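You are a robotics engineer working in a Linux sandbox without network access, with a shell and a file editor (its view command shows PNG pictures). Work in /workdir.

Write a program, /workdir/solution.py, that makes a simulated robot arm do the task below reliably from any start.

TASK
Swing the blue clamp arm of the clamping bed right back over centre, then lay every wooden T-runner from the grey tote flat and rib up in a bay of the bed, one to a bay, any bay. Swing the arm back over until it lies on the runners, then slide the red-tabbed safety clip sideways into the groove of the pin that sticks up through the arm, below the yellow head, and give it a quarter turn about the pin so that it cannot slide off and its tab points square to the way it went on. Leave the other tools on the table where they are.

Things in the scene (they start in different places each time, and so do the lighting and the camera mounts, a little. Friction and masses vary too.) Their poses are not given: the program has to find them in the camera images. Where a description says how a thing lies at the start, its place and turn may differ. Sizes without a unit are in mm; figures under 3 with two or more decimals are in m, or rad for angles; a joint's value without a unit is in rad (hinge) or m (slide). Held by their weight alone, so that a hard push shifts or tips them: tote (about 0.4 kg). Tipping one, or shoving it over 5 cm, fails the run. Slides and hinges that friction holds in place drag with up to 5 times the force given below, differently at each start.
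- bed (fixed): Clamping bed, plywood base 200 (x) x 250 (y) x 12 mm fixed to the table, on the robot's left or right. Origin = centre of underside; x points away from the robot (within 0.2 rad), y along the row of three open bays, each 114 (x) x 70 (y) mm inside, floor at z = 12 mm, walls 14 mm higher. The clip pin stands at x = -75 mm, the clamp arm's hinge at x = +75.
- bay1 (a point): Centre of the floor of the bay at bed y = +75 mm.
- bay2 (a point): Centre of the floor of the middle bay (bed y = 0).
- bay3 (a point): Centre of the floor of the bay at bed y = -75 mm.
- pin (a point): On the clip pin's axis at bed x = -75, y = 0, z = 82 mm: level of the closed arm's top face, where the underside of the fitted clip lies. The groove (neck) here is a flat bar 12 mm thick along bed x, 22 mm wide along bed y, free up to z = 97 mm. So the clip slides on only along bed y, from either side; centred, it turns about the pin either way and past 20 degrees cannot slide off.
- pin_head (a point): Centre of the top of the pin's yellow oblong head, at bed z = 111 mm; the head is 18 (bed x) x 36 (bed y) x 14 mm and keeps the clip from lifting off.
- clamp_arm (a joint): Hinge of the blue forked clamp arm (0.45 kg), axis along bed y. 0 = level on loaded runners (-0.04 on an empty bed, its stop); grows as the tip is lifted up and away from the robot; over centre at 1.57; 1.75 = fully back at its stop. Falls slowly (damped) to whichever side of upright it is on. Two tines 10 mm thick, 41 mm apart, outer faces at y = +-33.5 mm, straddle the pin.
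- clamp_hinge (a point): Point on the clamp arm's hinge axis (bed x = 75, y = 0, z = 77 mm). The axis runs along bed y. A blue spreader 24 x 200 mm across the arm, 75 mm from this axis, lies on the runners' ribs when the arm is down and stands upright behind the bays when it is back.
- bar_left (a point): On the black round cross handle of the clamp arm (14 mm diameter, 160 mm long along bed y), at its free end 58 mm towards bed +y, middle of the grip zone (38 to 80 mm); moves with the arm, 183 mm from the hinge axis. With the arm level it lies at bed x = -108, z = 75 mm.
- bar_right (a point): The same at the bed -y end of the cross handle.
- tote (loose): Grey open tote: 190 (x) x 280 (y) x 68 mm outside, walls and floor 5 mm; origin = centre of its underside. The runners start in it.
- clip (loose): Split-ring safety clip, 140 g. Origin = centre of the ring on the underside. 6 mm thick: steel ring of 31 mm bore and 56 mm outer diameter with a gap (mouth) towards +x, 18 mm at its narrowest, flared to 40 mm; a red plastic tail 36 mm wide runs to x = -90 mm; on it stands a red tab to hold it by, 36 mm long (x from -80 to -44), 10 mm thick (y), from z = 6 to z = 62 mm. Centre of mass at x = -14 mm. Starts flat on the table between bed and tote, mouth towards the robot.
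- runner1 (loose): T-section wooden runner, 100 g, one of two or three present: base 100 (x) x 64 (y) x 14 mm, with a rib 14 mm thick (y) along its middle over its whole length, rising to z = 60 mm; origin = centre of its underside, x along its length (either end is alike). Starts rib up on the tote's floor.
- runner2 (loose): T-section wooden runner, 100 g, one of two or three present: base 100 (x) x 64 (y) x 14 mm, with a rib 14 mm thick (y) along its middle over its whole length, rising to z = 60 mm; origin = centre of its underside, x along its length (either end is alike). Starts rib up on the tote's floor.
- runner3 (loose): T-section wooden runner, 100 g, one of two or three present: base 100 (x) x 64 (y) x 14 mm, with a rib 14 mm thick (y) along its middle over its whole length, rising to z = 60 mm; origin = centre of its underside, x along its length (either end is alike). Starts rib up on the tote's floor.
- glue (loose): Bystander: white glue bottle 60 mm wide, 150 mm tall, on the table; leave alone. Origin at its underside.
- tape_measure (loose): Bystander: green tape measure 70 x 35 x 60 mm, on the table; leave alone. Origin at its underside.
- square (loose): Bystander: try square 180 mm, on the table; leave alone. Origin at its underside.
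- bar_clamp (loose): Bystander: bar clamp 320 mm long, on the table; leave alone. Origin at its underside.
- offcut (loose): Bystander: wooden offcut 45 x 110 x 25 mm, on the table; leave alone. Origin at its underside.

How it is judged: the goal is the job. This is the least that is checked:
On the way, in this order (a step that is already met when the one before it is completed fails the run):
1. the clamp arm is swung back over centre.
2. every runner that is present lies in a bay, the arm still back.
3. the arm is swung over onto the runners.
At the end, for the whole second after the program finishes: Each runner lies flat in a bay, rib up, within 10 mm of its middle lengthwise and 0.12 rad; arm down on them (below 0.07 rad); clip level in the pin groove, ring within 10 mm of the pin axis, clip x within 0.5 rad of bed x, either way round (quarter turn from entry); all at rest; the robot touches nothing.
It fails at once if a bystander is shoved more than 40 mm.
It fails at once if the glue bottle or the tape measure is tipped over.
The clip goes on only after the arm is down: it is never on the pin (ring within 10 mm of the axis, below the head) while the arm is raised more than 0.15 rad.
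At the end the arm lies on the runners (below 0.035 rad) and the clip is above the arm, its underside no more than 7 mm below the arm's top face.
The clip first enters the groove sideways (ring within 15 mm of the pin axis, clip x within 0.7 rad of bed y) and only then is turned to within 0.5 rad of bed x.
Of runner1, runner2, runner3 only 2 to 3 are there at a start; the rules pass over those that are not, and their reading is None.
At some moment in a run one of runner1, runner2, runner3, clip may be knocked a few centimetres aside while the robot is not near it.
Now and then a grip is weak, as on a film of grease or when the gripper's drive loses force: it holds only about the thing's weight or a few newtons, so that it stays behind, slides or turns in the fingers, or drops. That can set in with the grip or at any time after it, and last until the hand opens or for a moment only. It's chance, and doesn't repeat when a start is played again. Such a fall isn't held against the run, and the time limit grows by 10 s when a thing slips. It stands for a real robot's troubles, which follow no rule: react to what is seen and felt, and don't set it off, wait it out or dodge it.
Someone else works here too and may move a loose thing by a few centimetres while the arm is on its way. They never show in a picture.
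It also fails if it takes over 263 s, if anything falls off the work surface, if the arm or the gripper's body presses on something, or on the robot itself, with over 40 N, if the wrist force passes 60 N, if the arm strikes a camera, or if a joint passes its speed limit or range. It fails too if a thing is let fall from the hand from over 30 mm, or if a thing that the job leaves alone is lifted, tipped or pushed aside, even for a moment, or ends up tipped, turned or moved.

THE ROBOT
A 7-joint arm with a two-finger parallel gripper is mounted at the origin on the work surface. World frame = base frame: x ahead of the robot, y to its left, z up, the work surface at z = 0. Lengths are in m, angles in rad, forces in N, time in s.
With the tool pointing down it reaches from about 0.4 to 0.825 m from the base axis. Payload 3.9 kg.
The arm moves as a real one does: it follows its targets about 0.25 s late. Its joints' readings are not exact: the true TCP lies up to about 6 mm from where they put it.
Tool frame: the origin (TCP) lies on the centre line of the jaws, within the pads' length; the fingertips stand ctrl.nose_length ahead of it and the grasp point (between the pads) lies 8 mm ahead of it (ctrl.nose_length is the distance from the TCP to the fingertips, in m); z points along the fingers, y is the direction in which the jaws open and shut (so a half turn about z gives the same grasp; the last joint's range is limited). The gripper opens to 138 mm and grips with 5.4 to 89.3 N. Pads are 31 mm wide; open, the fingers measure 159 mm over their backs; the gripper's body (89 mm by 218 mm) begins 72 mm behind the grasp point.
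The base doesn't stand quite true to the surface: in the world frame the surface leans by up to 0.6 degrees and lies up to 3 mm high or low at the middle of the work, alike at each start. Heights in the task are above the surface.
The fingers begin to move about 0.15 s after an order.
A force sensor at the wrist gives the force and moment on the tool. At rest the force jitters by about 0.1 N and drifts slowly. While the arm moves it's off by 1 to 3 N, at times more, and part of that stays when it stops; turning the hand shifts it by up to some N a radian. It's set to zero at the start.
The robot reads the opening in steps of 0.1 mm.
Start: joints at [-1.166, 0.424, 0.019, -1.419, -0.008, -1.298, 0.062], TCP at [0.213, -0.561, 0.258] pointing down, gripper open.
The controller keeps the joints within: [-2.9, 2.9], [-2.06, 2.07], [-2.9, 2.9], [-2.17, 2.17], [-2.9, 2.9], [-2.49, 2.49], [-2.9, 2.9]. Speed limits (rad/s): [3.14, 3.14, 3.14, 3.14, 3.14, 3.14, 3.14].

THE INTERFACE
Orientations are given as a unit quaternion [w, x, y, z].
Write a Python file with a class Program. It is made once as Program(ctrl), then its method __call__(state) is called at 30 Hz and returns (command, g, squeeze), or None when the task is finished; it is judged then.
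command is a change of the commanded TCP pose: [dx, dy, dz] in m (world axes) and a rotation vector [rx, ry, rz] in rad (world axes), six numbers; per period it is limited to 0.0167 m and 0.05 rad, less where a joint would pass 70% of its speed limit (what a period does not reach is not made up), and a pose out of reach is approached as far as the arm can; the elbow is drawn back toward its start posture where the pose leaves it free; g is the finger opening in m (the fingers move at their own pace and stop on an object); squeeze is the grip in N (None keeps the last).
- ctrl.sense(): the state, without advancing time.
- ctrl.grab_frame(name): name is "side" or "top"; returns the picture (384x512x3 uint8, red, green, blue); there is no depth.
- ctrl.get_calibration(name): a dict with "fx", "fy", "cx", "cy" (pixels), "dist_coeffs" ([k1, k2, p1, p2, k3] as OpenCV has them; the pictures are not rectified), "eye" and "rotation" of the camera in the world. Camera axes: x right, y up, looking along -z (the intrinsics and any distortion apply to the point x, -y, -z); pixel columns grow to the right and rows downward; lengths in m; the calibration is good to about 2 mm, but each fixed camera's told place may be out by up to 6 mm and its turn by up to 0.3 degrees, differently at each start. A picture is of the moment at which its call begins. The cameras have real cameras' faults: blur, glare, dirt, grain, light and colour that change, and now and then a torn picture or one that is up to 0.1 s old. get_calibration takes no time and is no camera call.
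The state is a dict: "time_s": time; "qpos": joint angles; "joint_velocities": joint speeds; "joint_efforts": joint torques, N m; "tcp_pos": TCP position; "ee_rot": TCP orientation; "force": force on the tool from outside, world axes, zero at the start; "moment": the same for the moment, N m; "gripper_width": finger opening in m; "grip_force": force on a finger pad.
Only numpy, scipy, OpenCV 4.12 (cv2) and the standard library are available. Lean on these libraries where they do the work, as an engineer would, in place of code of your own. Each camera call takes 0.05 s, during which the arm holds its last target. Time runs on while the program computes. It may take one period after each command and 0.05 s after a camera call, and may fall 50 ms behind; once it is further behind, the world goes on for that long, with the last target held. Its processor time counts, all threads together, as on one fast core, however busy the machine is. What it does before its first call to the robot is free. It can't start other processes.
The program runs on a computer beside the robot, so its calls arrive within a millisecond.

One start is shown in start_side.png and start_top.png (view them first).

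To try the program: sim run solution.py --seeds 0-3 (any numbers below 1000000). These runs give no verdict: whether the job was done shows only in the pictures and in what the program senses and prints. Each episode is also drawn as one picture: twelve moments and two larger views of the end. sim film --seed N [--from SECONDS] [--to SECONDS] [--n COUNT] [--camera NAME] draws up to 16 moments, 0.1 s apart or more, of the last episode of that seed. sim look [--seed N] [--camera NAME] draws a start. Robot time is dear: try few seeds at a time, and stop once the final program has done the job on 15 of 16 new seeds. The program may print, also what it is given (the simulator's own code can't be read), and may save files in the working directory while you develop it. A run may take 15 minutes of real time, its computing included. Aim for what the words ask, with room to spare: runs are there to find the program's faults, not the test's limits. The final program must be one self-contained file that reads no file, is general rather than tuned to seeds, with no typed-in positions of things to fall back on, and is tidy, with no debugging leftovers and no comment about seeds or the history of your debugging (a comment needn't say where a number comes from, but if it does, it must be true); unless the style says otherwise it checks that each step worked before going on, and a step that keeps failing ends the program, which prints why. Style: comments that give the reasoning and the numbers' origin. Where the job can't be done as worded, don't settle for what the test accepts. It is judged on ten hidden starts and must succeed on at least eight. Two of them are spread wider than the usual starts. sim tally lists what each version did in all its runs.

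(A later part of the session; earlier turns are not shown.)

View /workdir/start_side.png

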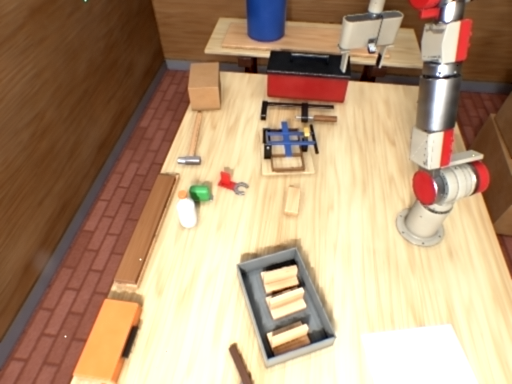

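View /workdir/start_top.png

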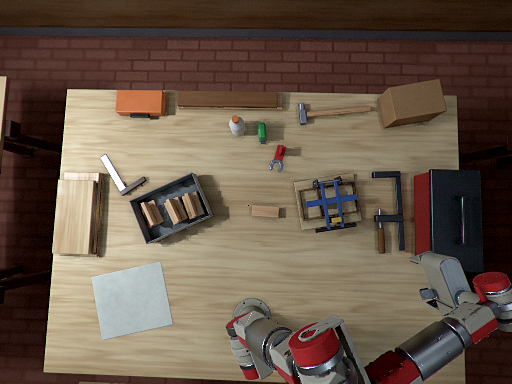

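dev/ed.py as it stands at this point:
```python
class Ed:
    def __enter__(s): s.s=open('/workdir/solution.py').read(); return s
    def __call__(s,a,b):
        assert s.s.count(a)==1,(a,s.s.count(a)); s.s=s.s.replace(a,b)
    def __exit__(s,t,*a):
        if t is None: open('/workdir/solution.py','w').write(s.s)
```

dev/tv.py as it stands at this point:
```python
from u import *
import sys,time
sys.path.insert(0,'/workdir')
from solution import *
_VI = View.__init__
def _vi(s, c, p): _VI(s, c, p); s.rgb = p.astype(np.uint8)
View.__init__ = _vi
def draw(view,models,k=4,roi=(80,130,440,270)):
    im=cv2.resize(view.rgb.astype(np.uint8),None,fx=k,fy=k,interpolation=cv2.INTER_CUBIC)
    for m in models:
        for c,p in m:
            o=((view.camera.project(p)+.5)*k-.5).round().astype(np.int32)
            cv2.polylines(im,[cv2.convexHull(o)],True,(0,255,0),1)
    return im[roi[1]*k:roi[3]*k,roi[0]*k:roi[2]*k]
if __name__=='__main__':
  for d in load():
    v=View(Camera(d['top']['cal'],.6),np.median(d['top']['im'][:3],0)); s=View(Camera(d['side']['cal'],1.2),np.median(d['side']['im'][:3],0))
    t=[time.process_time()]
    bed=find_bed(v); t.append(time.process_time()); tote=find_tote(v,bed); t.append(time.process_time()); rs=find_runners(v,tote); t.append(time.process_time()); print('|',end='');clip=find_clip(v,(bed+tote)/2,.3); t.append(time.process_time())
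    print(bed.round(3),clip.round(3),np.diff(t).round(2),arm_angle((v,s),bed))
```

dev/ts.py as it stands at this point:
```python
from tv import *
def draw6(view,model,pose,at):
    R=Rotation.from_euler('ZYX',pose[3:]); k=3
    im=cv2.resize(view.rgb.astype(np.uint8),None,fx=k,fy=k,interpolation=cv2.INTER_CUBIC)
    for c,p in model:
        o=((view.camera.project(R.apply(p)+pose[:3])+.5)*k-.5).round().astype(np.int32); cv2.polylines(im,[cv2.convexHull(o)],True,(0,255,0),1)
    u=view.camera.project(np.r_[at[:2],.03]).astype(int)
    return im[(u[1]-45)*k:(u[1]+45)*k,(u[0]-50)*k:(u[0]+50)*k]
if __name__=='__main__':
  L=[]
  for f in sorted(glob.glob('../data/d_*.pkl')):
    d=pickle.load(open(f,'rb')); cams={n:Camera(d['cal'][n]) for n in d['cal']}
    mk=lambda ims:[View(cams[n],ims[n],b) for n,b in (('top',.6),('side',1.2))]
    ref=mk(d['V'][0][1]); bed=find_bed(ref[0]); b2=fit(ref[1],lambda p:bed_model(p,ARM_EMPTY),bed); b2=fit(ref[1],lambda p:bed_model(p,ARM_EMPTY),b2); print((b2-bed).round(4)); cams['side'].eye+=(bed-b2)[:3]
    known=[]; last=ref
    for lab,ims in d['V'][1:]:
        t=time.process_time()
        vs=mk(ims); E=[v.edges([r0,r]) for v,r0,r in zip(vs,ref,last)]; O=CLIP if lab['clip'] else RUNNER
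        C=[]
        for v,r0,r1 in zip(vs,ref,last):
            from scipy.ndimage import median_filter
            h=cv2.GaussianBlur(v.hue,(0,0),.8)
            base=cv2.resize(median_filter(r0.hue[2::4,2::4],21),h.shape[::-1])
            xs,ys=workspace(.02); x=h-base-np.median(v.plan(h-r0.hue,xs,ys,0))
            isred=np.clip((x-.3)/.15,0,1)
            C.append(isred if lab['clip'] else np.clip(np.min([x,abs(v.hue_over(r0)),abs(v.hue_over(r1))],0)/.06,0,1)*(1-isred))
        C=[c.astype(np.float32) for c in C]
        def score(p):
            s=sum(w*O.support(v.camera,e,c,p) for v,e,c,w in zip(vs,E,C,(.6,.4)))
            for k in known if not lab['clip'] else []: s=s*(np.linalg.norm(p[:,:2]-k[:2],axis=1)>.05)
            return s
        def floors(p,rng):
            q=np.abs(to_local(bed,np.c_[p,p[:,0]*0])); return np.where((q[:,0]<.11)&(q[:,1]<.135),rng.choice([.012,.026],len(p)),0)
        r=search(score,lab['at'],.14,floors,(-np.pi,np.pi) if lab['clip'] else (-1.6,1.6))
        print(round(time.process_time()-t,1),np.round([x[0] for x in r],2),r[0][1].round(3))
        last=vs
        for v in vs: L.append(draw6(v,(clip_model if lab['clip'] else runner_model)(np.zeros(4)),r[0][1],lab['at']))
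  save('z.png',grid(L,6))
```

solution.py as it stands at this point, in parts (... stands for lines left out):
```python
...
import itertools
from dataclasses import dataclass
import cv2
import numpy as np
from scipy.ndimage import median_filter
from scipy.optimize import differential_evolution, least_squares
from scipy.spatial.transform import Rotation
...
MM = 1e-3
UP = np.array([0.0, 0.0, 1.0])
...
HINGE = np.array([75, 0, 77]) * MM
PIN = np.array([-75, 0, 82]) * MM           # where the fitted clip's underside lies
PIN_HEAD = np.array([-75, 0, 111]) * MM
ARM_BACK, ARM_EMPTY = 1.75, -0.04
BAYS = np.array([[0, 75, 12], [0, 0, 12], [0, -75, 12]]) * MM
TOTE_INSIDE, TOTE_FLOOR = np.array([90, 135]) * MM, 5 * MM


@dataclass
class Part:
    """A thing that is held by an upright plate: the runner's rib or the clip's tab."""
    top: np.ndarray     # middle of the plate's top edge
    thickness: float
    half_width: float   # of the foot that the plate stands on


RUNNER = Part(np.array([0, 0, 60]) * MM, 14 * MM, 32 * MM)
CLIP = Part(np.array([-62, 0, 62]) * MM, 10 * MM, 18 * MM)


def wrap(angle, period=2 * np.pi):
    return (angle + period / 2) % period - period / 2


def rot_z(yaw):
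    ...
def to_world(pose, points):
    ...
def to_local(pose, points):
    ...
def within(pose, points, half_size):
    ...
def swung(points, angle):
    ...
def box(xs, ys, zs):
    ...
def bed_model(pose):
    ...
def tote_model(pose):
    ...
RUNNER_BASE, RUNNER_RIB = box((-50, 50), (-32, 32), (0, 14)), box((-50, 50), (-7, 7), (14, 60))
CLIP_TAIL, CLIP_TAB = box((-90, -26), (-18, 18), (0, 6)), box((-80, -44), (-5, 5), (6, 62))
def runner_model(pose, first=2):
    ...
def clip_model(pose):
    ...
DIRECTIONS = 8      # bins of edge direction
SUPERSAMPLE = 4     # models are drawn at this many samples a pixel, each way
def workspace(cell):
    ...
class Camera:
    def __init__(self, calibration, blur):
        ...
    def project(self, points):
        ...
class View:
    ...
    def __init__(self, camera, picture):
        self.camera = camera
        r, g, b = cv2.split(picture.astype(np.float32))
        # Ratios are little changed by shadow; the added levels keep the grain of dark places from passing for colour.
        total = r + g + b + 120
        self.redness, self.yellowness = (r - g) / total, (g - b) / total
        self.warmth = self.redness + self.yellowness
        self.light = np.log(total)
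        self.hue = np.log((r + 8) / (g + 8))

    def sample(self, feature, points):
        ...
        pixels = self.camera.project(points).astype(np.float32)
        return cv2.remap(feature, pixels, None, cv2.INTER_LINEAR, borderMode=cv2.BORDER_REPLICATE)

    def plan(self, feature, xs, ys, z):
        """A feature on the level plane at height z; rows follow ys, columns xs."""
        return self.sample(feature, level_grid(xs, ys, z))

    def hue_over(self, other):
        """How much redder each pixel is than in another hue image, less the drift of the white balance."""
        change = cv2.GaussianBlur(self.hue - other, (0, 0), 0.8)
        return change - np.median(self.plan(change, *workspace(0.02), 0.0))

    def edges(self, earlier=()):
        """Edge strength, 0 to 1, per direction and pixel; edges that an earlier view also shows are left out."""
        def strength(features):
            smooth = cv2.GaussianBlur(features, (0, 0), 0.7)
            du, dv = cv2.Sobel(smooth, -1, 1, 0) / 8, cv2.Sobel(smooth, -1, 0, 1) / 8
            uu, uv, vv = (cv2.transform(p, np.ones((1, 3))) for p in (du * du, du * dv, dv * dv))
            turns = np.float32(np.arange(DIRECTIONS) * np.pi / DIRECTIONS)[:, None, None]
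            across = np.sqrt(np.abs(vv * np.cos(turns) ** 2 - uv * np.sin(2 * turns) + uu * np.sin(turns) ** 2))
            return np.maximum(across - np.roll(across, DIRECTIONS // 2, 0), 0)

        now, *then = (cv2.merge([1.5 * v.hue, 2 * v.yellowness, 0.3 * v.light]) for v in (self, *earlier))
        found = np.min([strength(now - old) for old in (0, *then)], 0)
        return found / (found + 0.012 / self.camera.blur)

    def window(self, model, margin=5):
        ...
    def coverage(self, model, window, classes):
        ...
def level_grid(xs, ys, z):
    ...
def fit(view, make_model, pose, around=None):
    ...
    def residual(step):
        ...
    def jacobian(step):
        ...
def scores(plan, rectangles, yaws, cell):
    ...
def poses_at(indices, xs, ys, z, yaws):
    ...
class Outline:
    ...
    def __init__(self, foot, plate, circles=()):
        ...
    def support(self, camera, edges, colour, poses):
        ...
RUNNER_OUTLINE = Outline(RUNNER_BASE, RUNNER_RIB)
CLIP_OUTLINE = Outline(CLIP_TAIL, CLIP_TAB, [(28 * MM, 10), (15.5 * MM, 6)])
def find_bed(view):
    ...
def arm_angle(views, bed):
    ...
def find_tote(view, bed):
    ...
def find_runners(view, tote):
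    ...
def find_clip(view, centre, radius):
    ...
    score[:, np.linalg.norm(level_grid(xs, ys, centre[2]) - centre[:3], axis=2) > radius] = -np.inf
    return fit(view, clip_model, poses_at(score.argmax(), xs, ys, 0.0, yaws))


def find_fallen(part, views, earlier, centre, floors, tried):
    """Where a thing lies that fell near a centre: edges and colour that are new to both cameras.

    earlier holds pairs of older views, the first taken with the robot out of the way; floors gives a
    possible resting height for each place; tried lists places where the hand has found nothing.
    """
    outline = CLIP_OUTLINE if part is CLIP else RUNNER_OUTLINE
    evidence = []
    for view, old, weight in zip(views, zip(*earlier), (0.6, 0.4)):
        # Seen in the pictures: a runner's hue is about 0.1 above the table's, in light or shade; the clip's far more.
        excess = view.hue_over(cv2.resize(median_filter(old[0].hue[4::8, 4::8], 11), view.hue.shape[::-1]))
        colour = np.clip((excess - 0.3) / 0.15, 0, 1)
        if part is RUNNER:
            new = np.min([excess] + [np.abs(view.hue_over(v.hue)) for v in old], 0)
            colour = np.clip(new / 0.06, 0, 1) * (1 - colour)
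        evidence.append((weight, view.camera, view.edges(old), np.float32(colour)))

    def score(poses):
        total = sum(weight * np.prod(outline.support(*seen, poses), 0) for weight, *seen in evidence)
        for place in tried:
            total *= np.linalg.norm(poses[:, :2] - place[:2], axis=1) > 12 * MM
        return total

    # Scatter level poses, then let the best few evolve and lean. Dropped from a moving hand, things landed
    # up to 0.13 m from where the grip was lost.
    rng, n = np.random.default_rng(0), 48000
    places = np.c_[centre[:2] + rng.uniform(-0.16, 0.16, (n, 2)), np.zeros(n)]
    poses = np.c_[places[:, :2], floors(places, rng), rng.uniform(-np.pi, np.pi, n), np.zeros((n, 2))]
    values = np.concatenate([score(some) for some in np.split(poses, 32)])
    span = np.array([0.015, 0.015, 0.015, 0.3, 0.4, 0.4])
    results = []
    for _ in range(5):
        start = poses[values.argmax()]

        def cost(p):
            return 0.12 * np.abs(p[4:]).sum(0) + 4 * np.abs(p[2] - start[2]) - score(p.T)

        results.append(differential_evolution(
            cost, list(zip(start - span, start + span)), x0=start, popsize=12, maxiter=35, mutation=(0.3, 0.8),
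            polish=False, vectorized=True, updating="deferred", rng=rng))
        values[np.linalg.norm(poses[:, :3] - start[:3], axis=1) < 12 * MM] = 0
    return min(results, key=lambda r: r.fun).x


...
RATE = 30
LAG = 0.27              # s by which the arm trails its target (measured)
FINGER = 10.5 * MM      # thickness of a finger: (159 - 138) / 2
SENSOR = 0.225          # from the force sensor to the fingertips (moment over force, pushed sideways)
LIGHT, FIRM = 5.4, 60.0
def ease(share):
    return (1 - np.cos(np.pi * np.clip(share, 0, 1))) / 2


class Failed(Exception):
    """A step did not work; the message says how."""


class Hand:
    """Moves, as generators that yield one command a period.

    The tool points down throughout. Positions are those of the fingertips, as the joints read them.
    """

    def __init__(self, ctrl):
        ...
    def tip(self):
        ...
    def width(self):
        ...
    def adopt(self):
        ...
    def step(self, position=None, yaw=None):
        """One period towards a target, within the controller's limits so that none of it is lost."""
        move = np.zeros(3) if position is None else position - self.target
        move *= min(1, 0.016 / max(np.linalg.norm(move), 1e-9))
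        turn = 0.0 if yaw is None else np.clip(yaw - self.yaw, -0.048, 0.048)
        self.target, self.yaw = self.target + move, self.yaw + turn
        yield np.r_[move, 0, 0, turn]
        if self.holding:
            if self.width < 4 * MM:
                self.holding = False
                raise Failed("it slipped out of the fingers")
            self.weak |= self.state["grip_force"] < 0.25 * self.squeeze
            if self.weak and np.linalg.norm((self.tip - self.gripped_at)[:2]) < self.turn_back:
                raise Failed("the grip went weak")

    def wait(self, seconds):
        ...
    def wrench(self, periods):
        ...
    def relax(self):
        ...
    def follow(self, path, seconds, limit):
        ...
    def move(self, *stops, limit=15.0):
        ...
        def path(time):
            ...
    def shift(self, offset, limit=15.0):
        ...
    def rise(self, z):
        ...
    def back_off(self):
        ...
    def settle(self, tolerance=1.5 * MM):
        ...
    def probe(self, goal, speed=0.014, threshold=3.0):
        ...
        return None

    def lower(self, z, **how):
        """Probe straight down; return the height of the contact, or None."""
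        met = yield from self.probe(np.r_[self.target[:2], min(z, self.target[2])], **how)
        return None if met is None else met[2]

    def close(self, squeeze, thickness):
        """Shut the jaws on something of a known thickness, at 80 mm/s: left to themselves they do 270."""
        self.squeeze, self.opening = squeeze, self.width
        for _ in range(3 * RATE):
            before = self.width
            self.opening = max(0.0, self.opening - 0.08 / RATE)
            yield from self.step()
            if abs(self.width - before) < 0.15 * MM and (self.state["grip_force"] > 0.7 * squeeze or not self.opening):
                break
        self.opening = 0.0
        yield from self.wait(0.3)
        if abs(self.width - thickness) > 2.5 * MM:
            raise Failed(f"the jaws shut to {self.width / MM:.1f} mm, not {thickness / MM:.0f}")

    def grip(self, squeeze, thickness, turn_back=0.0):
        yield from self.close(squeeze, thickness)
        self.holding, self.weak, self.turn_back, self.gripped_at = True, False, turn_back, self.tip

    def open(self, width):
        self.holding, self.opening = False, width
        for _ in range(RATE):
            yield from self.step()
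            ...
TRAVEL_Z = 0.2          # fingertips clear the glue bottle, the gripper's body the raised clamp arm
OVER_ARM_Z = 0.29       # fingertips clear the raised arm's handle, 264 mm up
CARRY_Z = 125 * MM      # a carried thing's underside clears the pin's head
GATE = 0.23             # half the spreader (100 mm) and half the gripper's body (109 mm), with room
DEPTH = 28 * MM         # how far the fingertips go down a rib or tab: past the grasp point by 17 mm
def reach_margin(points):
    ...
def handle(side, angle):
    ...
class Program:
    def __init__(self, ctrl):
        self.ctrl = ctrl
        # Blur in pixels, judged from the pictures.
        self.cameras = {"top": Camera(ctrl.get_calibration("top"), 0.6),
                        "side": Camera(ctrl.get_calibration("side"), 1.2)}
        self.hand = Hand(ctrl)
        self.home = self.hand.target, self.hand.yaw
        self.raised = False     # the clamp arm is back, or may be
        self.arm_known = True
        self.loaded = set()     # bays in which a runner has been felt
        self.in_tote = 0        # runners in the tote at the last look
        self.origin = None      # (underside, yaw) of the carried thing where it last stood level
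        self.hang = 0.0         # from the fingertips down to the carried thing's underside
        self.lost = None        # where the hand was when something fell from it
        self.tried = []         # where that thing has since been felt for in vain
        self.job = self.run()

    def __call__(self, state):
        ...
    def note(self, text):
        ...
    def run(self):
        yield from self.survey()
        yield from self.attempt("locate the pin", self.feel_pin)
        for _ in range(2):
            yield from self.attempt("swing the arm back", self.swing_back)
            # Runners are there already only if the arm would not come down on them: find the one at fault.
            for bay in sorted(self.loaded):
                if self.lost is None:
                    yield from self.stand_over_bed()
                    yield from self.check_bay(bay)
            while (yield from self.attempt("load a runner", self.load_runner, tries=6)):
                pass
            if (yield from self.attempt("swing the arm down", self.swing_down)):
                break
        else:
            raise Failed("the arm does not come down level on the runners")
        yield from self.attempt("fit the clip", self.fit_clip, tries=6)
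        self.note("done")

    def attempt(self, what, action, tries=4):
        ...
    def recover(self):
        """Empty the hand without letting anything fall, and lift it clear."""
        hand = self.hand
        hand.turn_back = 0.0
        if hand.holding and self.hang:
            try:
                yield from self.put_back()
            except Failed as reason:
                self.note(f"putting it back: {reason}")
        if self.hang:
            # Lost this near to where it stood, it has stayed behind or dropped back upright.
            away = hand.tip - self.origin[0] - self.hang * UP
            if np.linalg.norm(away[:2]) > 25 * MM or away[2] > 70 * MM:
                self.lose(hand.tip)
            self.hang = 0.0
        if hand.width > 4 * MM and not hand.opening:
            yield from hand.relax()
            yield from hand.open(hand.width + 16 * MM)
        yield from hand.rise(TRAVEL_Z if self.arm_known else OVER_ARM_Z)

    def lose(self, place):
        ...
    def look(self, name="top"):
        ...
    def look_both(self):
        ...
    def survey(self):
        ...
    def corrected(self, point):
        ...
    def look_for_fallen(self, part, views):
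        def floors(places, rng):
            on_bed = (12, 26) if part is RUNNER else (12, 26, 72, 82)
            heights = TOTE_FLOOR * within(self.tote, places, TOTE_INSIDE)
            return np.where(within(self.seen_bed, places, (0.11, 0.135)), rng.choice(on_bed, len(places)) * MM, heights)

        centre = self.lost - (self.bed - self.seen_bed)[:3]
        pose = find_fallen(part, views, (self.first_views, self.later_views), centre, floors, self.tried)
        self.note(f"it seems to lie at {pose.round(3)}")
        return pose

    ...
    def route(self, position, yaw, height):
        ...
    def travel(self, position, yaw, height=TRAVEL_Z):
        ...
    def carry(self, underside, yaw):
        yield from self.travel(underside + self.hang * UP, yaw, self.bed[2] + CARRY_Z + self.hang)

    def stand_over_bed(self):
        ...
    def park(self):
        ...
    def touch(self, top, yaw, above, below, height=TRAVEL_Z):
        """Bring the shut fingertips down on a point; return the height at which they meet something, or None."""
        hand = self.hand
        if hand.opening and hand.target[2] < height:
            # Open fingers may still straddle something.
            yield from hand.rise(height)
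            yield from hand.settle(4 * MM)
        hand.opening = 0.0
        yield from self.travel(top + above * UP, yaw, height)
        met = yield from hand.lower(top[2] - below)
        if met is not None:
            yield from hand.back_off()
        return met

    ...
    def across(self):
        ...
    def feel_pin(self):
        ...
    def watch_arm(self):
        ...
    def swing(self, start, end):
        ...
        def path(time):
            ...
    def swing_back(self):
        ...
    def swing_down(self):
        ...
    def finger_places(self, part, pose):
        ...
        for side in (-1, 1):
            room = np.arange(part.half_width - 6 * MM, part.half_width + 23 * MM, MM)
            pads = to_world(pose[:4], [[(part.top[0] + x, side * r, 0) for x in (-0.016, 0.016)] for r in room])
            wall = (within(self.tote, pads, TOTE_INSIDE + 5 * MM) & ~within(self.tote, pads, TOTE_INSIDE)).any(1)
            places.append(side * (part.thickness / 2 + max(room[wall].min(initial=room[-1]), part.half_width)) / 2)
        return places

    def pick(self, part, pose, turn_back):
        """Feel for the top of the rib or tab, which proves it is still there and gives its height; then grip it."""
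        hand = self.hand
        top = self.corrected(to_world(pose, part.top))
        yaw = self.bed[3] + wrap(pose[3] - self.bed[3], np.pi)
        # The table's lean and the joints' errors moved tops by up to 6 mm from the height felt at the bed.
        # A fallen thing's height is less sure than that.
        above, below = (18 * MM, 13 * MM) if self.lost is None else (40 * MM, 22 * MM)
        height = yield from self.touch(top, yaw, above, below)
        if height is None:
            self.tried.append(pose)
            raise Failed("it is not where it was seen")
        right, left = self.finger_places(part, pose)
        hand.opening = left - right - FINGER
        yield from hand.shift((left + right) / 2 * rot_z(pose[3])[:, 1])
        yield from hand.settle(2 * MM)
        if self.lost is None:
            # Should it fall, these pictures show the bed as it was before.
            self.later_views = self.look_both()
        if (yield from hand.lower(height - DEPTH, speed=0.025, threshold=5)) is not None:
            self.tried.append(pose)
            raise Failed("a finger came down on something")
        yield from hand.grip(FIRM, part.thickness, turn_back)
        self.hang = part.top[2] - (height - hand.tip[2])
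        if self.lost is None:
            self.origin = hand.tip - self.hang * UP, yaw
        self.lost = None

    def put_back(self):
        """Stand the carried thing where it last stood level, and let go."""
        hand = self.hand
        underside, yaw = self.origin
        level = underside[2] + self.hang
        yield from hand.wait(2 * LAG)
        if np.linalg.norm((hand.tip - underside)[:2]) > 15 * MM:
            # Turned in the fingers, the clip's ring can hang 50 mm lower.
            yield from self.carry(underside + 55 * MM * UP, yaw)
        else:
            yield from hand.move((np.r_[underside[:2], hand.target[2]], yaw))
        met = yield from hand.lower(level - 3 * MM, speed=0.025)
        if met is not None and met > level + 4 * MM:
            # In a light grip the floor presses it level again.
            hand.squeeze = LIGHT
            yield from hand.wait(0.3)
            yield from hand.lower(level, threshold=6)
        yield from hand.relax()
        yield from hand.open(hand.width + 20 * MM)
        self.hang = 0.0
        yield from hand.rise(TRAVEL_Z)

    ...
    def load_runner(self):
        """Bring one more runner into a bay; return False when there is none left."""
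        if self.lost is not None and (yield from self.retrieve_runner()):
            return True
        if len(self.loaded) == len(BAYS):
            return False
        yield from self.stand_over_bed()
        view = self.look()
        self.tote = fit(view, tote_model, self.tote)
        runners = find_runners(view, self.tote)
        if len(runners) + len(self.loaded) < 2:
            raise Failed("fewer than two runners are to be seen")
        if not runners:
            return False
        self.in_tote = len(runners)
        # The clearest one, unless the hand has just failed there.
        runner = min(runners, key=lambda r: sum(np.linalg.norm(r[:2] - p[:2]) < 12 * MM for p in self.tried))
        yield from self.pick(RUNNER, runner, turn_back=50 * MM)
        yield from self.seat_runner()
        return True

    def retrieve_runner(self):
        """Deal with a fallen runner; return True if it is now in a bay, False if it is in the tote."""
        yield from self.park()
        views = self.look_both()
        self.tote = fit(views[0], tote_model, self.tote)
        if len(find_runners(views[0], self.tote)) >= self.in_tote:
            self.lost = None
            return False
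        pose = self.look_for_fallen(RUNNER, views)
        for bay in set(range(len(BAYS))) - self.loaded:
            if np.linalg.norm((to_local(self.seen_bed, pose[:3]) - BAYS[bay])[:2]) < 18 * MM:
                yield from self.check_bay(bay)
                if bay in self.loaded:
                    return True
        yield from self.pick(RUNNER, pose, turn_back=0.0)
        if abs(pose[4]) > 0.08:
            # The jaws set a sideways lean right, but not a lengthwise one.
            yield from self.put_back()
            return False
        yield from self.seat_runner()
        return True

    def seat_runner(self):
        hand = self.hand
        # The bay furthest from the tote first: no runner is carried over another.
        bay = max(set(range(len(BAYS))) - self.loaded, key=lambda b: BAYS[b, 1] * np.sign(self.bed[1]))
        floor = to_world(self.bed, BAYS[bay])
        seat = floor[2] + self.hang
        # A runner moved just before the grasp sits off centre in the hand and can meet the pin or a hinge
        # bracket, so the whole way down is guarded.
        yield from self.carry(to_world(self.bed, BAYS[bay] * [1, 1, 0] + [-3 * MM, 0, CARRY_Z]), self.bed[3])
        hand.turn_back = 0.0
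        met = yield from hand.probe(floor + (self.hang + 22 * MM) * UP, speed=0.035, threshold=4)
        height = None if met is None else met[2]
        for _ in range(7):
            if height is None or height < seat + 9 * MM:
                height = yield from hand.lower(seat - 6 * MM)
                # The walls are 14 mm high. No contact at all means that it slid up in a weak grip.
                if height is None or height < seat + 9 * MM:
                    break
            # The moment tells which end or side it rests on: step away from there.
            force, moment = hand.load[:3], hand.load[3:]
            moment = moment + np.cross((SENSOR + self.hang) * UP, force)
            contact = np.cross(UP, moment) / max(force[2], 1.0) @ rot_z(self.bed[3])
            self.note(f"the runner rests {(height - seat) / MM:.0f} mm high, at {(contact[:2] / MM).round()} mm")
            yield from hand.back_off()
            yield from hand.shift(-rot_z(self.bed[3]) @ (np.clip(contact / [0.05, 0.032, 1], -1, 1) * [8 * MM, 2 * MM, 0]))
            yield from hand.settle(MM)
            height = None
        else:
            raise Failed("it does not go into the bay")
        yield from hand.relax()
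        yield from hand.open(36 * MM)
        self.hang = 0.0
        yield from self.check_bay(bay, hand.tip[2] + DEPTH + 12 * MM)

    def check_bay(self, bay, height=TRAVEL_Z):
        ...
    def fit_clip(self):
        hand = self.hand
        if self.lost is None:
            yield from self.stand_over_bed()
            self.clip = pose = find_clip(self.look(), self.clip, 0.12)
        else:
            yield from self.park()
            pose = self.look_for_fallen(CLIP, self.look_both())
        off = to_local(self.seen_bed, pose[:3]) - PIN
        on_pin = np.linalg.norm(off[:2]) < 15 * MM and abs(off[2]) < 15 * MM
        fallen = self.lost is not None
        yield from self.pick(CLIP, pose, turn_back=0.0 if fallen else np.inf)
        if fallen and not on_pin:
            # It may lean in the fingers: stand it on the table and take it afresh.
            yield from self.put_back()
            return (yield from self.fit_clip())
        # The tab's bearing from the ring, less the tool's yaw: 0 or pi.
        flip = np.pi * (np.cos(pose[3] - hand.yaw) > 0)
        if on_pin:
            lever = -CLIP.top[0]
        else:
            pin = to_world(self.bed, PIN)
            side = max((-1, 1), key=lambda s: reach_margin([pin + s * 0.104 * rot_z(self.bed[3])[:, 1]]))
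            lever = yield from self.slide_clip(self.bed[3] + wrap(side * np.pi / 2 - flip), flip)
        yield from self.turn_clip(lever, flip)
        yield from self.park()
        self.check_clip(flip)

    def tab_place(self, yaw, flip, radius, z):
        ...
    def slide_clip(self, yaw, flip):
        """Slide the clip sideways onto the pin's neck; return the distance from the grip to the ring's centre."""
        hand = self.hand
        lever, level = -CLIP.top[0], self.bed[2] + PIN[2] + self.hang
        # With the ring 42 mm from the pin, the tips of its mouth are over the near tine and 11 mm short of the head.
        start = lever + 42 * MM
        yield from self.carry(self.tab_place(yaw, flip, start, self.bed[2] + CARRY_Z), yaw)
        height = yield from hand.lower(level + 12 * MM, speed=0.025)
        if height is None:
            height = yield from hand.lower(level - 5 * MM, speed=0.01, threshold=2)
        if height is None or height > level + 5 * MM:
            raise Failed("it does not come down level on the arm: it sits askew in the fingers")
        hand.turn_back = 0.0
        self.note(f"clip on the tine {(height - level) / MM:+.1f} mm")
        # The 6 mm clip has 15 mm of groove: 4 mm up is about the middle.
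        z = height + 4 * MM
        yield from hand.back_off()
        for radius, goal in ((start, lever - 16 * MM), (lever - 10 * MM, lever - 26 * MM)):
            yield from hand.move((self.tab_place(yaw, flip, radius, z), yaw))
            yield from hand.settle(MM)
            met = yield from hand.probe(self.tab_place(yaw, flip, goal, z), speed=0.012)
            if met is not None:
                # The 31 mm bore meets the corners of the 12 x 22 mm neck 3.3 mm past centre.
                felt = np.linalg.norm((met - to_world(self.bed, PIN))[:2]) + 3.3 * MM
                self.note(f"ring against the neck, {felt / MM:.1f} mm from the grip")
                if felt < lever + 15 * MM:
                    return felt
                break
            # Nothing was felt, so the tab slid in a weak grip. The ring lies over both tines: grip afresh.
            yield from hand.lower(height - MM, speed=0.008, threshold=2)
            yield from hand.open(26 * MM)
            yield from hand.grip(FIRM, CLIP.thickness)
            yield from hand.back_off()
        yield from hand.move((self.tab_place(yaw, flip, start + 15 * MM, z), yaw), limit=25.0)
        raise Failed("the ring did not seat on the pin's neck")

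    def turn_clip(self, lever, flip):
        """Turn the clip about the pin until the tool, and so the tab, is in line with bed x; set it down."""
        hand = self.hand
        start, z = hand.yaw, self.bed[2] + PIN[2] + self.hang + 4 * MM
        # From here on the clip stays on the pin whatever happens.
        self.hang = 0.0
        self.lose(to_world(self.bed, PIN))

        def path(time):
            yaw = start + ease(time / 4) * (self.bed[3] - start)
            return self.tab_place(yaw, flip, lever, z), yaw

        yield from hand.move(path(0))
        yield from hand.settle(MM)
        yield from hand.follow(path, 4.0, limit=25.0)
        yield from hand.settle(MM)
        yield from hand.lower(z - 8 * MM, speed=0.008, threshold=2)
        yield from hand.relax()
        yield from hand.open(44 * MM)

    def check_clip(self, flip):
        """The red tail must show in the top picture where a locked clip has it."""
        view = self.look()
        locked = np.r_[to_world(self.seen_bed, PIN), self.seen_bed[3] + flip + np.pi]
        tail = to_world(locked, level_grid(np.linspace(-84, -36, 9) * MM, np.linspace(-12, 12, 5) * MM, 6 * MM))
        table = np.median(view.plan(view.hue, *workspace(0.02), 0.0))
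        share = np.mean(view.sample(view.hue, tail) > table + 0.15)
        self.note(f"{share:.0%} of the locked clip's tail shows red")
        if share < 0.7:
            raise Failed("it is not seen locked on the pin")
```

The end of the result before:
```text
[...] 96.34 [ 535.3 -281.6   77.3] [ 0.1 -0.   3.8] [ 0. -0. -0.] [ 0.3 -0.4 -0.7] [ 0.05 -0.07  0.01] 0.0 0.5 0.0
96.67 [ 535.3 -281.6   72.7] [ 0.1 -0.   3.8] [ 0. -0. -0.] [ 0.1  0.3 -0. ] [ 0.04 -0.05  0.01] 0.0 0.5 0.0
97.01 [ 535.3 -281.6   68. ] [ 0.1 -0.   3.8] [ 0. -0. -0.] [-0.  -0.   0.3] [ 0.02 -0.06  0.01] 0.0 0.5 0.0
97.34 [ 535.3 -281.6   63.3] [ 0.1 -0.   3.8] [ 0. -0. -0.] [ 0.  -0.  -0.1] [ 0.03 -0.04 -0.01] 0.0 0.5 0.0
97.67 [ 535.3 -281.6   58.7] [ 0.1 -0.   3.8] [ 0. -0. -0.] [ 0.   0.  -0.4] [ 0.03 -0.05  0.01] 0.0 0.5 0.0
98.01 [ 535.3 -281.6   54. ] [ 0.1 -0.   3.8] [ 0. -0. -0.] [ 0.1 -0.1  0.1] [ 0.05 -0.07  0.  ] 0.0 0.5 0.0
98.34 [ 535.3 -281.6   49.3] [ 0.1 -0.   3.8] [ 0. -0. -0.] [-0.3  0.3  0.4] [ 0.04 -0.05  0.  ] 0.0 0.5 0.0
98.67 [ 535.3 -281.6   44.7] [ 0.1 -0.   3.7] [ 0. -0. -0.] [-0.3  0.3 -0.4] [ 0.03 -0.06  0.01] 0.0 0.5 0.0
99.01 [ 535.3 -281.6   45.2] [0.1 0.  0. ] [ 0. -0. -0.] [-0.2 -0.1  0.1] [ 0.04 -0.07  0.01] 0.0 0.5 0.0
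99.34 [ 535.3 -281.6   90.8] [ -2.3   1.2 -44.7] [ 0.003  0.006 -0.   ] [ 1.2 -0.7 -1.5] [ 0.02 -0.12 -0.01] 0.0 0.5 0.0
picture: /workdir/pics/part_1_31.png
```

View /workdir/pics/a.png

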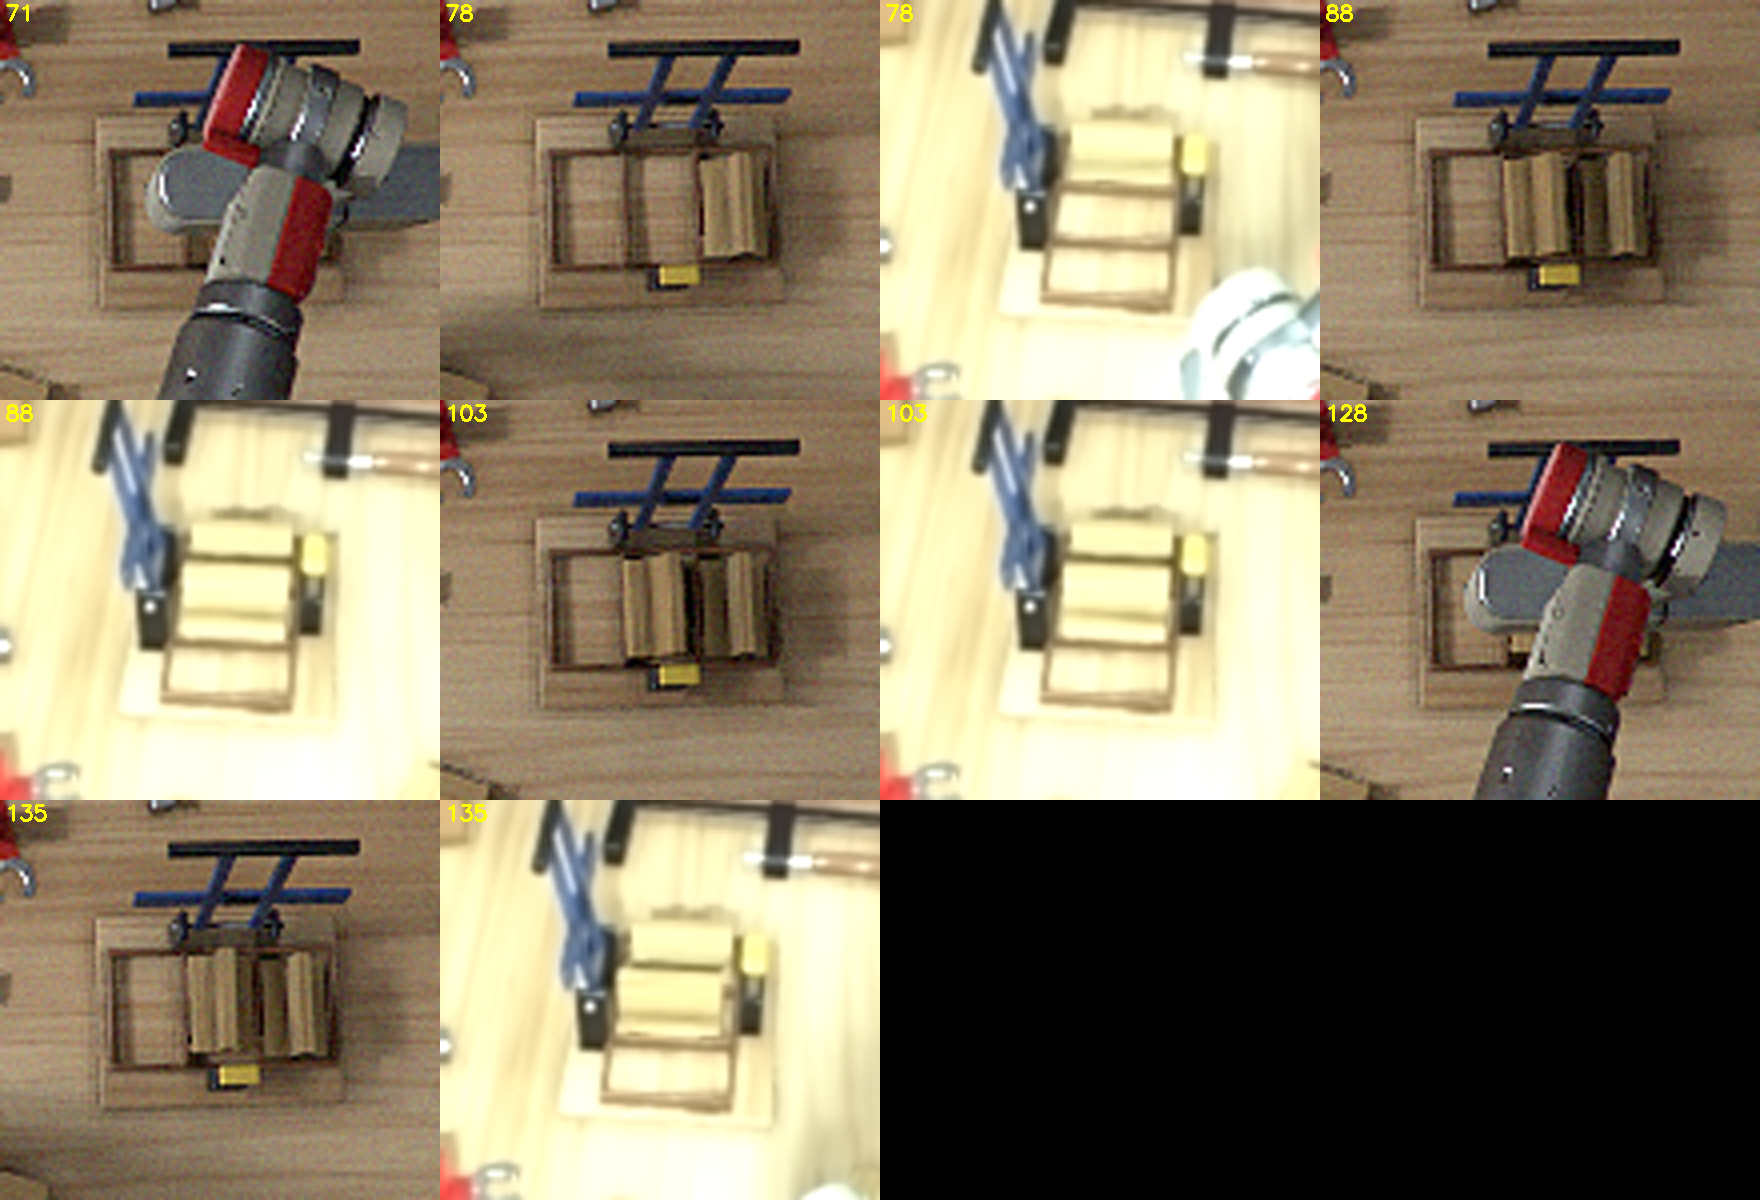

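```bash
cd /workdir/dev; python3 - <<'E'
from ed import Ed
with Ed() as rep:
    rep('''        self.hue = np.log((r + 8) / (g + 8))
''','''        self.hue, self.tint = np.log((r + 8) / (g + 8)), np.log((g + 8) / (b + 8))
''')
    a=rep.s.index('    def hue_over('); b=rep.s.index('    def edges(')
    rep.s=rep.s[:a]+'''    def over_table(self, feature):
        """A feature, smoothed, less its value on the bare table."""
        return cv2.GaussianBlur(feature, (0, 0), 0.8) - np.median(self.plan(feature, *workspace(0.02), 0.0))

    def change_from(self, other):
        """How much each pixel's colour differs from another view's, shadows and white balance aside."""
        return np.hypot(self.over_table(self.hue - other.hue), 0.6 * self.over_table(self.tint - other.tint))

'''+rep.s[b:]
    a=rep.s.index("        # Seen in the pictures: a runner's hue"); b=rep.s.index("        evidence.append(")
    rep.s=rep.s[:a]+'''        # Seen in the pictures: a runner differs from the table by 0.06 to 0.15 in colour, the clip by far more.
        colour = np.clip((view.over_table(view.hue) - 0.25) / 0.15, 0, 1)
        if part is RUNNER:
            new = np.clip(np.min([view.change_from(v) for v in old], 0) / 0.04 - 0.5, 0, 1)
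            wooden = np.clip(view.over_table(view.tint) / 0.15 + 1.7, 0, 1)
            colour = new * wooden * (1 - colour)
'''+rep.s[b:]
    rep("from scipy.ndimage import median_filter\n","")
    rep('''earlier holds pairs of older views, the first taken with the robot out of the way; floors gives a
    possible resting height for each place; tried lists places where the hand has found nothing.''','''earlier holds pairs of older views; floors gives a possible resting height for each place; tried lists
    the poses at which the hand has already failed.''')
    rep('''        table = np.median(view.plan(view.hue, *workspace(0.02), 0.0))
        share = np.mean(view.sample(view.hue, tail) > table + 0.15)''','''        share = np.mean(view.sample(view.over_table(view.hue), tail) > 0.15)''')
    # grips
    rep('''class Hand:''','''class WeakGrip(Failed):
    """The pads have lost their force, but the thing is still between them."""


class Hand:''')
    rep('raise Failed("the grip went weak")','raise WeakGrip("the grip went weak")')
    rep("< 0.25 * self.squeeze","< 0.6 * self.squeeze")
    rep('''    def close(self, squeeze, thickness):''','''    def close(self, squeeze, thickness, slack=2.5 * MM):''')
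    rep("> 2.5 * MM:\n            raise Failed(f\"the jaws","> slack:\n            raise Failed(f\"the jaws")
    rep('''    def grip(self, squeeze, thickness, turn_back=0.0):
        yield from self.close(squeeze, thickness)
''','''    def grip(self, squeeze, thickness, turn_back=0.0, slack=2.5 * MM):
        self.holding = False
        yield from self.close(squeeze, thickness, slack)
''')
    rep('''        yield from hand.grip(FIRM, part.thickness, turn_back)
        self.hang = part.top[2] - (height - hand.tip[2])
        if self.lost is None:
            self.origin = hand.tip - self.hang * UP, yaw
        self.lost = None
''','''        hang = part.top[2] - (height - hand.tip[2])
        if self.lost is None:
            yield from hand.grip(FIRM, part.thickness, part.turn_back)
            self.carried, self.hang, self.origin = part, hang, (hand.tip - hang * UP, yaw)
        else:
            # A firm grip would lever a leaning thing against what it leans on.
            yield from hand.grip(12.0, part.thickness, slack=8 * MM)
            self.carried, self.hang, self.lost = part, hang, None
            yield from hand.rise(hand.target[2] + lift)
            yield from hand.grip(FIRM, part.thickness)
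''')
    rep("def pick(self, part, pose, turn_back):","def pick(self, part, pose, lift=15 * MM):")
    rep("    half_width: float   # of the foot that the plate stands on\n","    half_width: float   # of the foot that the plate stands on\n    turn_back: float    # a grip that goes weak within this distance of the start is taken afresh\n")
    rep('''RUNNER = Part(np.array([0, 0, 60]) * MM, 14 * MM, 32 * MM)
CLIP = Part(np.array([-62, 0, 62]) * MM, 10 * MM, 18 * MM)''','''# A runner hangs level in a weak grip and is best carried on; the clip, held 48 mm off its centre of mass, droops.
RUNNER = Part(np.array([0, 0, 60]) * MM, 14 * MM, 32 * MM, 50 * MM)
CLIP = Part(np.array([-62, 0, 62]) * MM, 10 * MM, 18 * MM, np.inf)''')
    rep("self.pick(RUNNER, runner, turn_back=50 * MM)","self.pick(RUNNER, runner)")
    rep("self.pick(RUNNER, pose, turn_back=0.0)","self.pick(RUNNER, pose)")
    rep("        self.hang = 0.0         # from","        self.carried = None     # the Part in the hand\n        self.hang = 0.0         # from")
    rep('''        hand.turn_back = 0.0
        if hand.holding and self.hang:''','''        if hand.holding and self.carried:''')
    rep("        if self.hang:\n","        if self.carried:\n")
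    rep("                self.lose(hand.tip)\n            self.hang = 0.0","                self.lose(hand.tip)\n            self.carried = None")
    rep('''        yield from hand.open(hand.width + 20 * MM)
        self.hang = 0.0
        yield from hand.rise(TRAVEL_Z)''','''        yield from hand.open(hand.width + 16 * MM)
        self.carried = None''')
    rep("        yield from hand.open(36 * MM)\n        self.hang = 0.0","        yield from hand.open(36 * MM)\n        self.carried = None")
    rep("whatever happens.\n        self.hang = 0.0","whatever happens.\n        self.carried, hand.turn_back = None, 0.0")
    rep("        underside, yaw = self.origin\n","        hand.turn_back = 0.0\n        underside, yaw = self.origin\n")
    rep('''        yield from self.travel(underside + self.hang * UP, yaw, self.bed[2] + CARRY_Z + self.hang)
''','''        """Take the thing in the hand somewhere; if the grip goes weak, stand it back down and grip again."""
        hand, part = self.hand, self.carried
        for _ in range(3):
            try:
                return (yield from self.travel(underside + self.hang * UP, yaw, self.bed[2] + CARRY_Z + self.hang))
            except WeakGrip as reason:
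                self.note(f"{reason}: gripping again")
            yield from self.put_back()
            yield from hand.move((self.origin[0] + self.hang * UP, hand.yaw))
            yield from hand.settle(2 * MM)
            yield from hand.grip(FIRM, part.thickness, part.turn_back)
            self.carried, self.hang = part, hand.tip[2] - self.origin[0][2]
        raise Failed("the grip keeps going weak")
''')
    rep('''        floor = to_world(self.bed, BAYS[bay])
        seat = floor[2] + self.hang
''','')
    rep('''        hand.turn_back = 0.0
        met = yield from hand.probe(floor''','''        floor = to_world(self.bed, BAYS[bay])
        seat = floor[2] + self.hang
        met = yield from hand.probe(floor''')
    rep("        lever, level = -CLIP.top[0], self.bed[2] + PIN[2] + self.hang\n","        lever = -CLIP.top[0]\n")
    rep("        height = yield from hand.lower(level + 12 * MM, speed=0.025)","        level = self.bed[2] + PIN[2] + self.hang\n        height = yield from hand.lower(level + 12 * MM, speed=0.025)")
    rep("        met = yield from hand.lower(top[2] - below)","        met = yield from hand.lower(top[2] - below, speed=0.014 if above < 30 * MM else 0.022)")
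    a=rep.s.index("        if self.lost is None:\n            yield from self.stand_over_bed()\n            self.clip"); b=rep.s.index("        # The tab's bearing")
    rep.s=rep.s[:a]+'''        on_pin = False
        if self.lost is not None:
            yield from self.park()
            pose = self.look_for_fallen(CLIP, self.look_both())
            on_pin = np.linalg.norm(to_local(self.seen_bed, pose[:3]) - PIN) < 18 * MM
            if on_pin:
                yield from self.pick(CLIP, pose, lift=0.0)
            elif pose[2] < 4 * MM and np.abs(pose[4:]).max() < 0.06:
                self.clip, self.lost = pose[:4], None
            else:
                # It will lean in the fingers: stand it on the table and take it afresh.
                yield from self.pick(CLIP, pose)
                yield from self.put_back()
        if not on_pin:
            yield from self.stand_over_bed()
            self.clip = pose = find_clip(self.look(), self.clip, 0.12)
            yield from self.pick(CLIP, pose)
'''+rep.s[b:]
    rep('''        self.note(f"it seems to lie at {pose.round(3)}")''','''        self.note(f"it seems to lie at {(pose[:3] / MM).round()} mm, leaning {np.hypot(*pose[4:]):.2f} rad")''')
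E
cat > ts.py <<'E'
from tv import *
def draw6(view,model,pose,at):
    k=3
    im=cv2.resize(view.rgb.astype(np.uint8),None,fx=k,fy=k,interpolation=cv2.INTER_CUBIC)
    for c,p in model:
        o=((view.camera.project(to_world(pose,p))+.5)*k-.5).round().astype(np.int32); cv2.polylines(im,[cv2.convexHull(o)],True,(0,255,0),1)
    u=view.camera.project(np.r_[at[:2],.03]).astype(int)
    return im[(u[1]-45)*k:(u[1]+45)*k,(u[0]-50)*k:(u[0]+50)*k]
C=[]
for f in sorted(glob.glob('../data/d_*.pkl')):
    d=pickle.load(open(f,'rb'))
    for i,(lab,ims) in enumerate(d['V'][1:]): C.append((d['cal'],d['V'][0][1],d['V'][i][1],ims,lab['at'],lab['clip']))
for tag,t0,t1,at,clip in [('39279_4985',78,88,(.533,-.25),0),('41737_3754',73,84.7,(.518,0),0),('41514_3445',174,183.5,(.384,-.398),1)]:
    d=pickle.load(open('../data/r_%s.pkl'%tag,'rb'))
    g=lambda t:{n:min([v for v in d['V'] if v[1]==n],key=lambda v:abs(v[0]-t))[2] for n in ('top','side')}
    C.append((d['cal'],g(0),g(t0),g(t1),np.r_[at,0],clip))
L=[]
for cal,a,b,c,at,clip in C:
    cams={n:Camera(cal[n],x) for n,x in (('top',.6),('side',1.2))}
    a,b,c=([View(cams[n],x[n]) for n in cams] for x in (a,b,c))
    bed=find_bed(a[0]); cams['side'].eye+=(bed-fit(a[1],bed_model,fit(a[1],bed_model,bed)))[:3]
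    t=time.process_time()
    p=find_fallen(CLIP if clip else RUNNER,c,(a,b),at,lambda P,r:within(bed,P,(.11,.135))*r.choice([.012,.026],len(P)),[])
    print(round(time.process_time()-t,1),p.round(3))
    for v in c: L.append(draw6(v,(clip_model if clip else runner_model)(np.zeros(4)),p,at))
save('z.png',grid(L,6))
E
OMP_NUM_THREADS=1 python3 ts.py
```

View /workdir/pics/z.png

```text
4.0 [ 0.54   0.031  0.    -0.178  0.066 -0.008]
4.2 [ 0.548 -0.333  0.026  3.228  0.083  0.005]
2.2 [ 0.475 -0.193  0.026 -3.09  -0.224 -0.042]
1.9 [ 0.545 -0.266  0.026  0.     0.002 -0.056]
2.3 [5.500e-01 3.130e-01 1.000e-03 3.158e+00 6.800e-02 1.070e-01]
2.1 [ 0.53  -0.197  0.026 -3.127  0.102  0.01 ]
1.4 [ 5.200e-01 -3.490e-01  1.200e-02 -3.174e+00 -3.000e-03  1.080e-01]
1.4 [ 0.541  0.353  0.012 -0.117 -0.049  0.086]
2.7 [ 0.431  0.138 -0.003 -0.009 -0.013 -0.051]
2.9 [ 4.510e-01  5.900e-02  1.000e-03  2.931e+00  2.500e-02 -4.100e-02]
1.3 [ 0.393  0.232  0.012  2.991 -0.077  0.007]
1.3 [ 4.050e-01  2.780e-01  2.600e-02  2.602e+00 -3.000e-03 -1.000e-03]
1.7 [ 0.55  -0.24   0.029  0.076 -0.02  -0.084]
1.8 [ 0.523 -0.008 -0.003  0.178 -0.118  0.003]
1.5 [ 0.353 -0.363  0.     1.228 -0.068 -0.203]
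```

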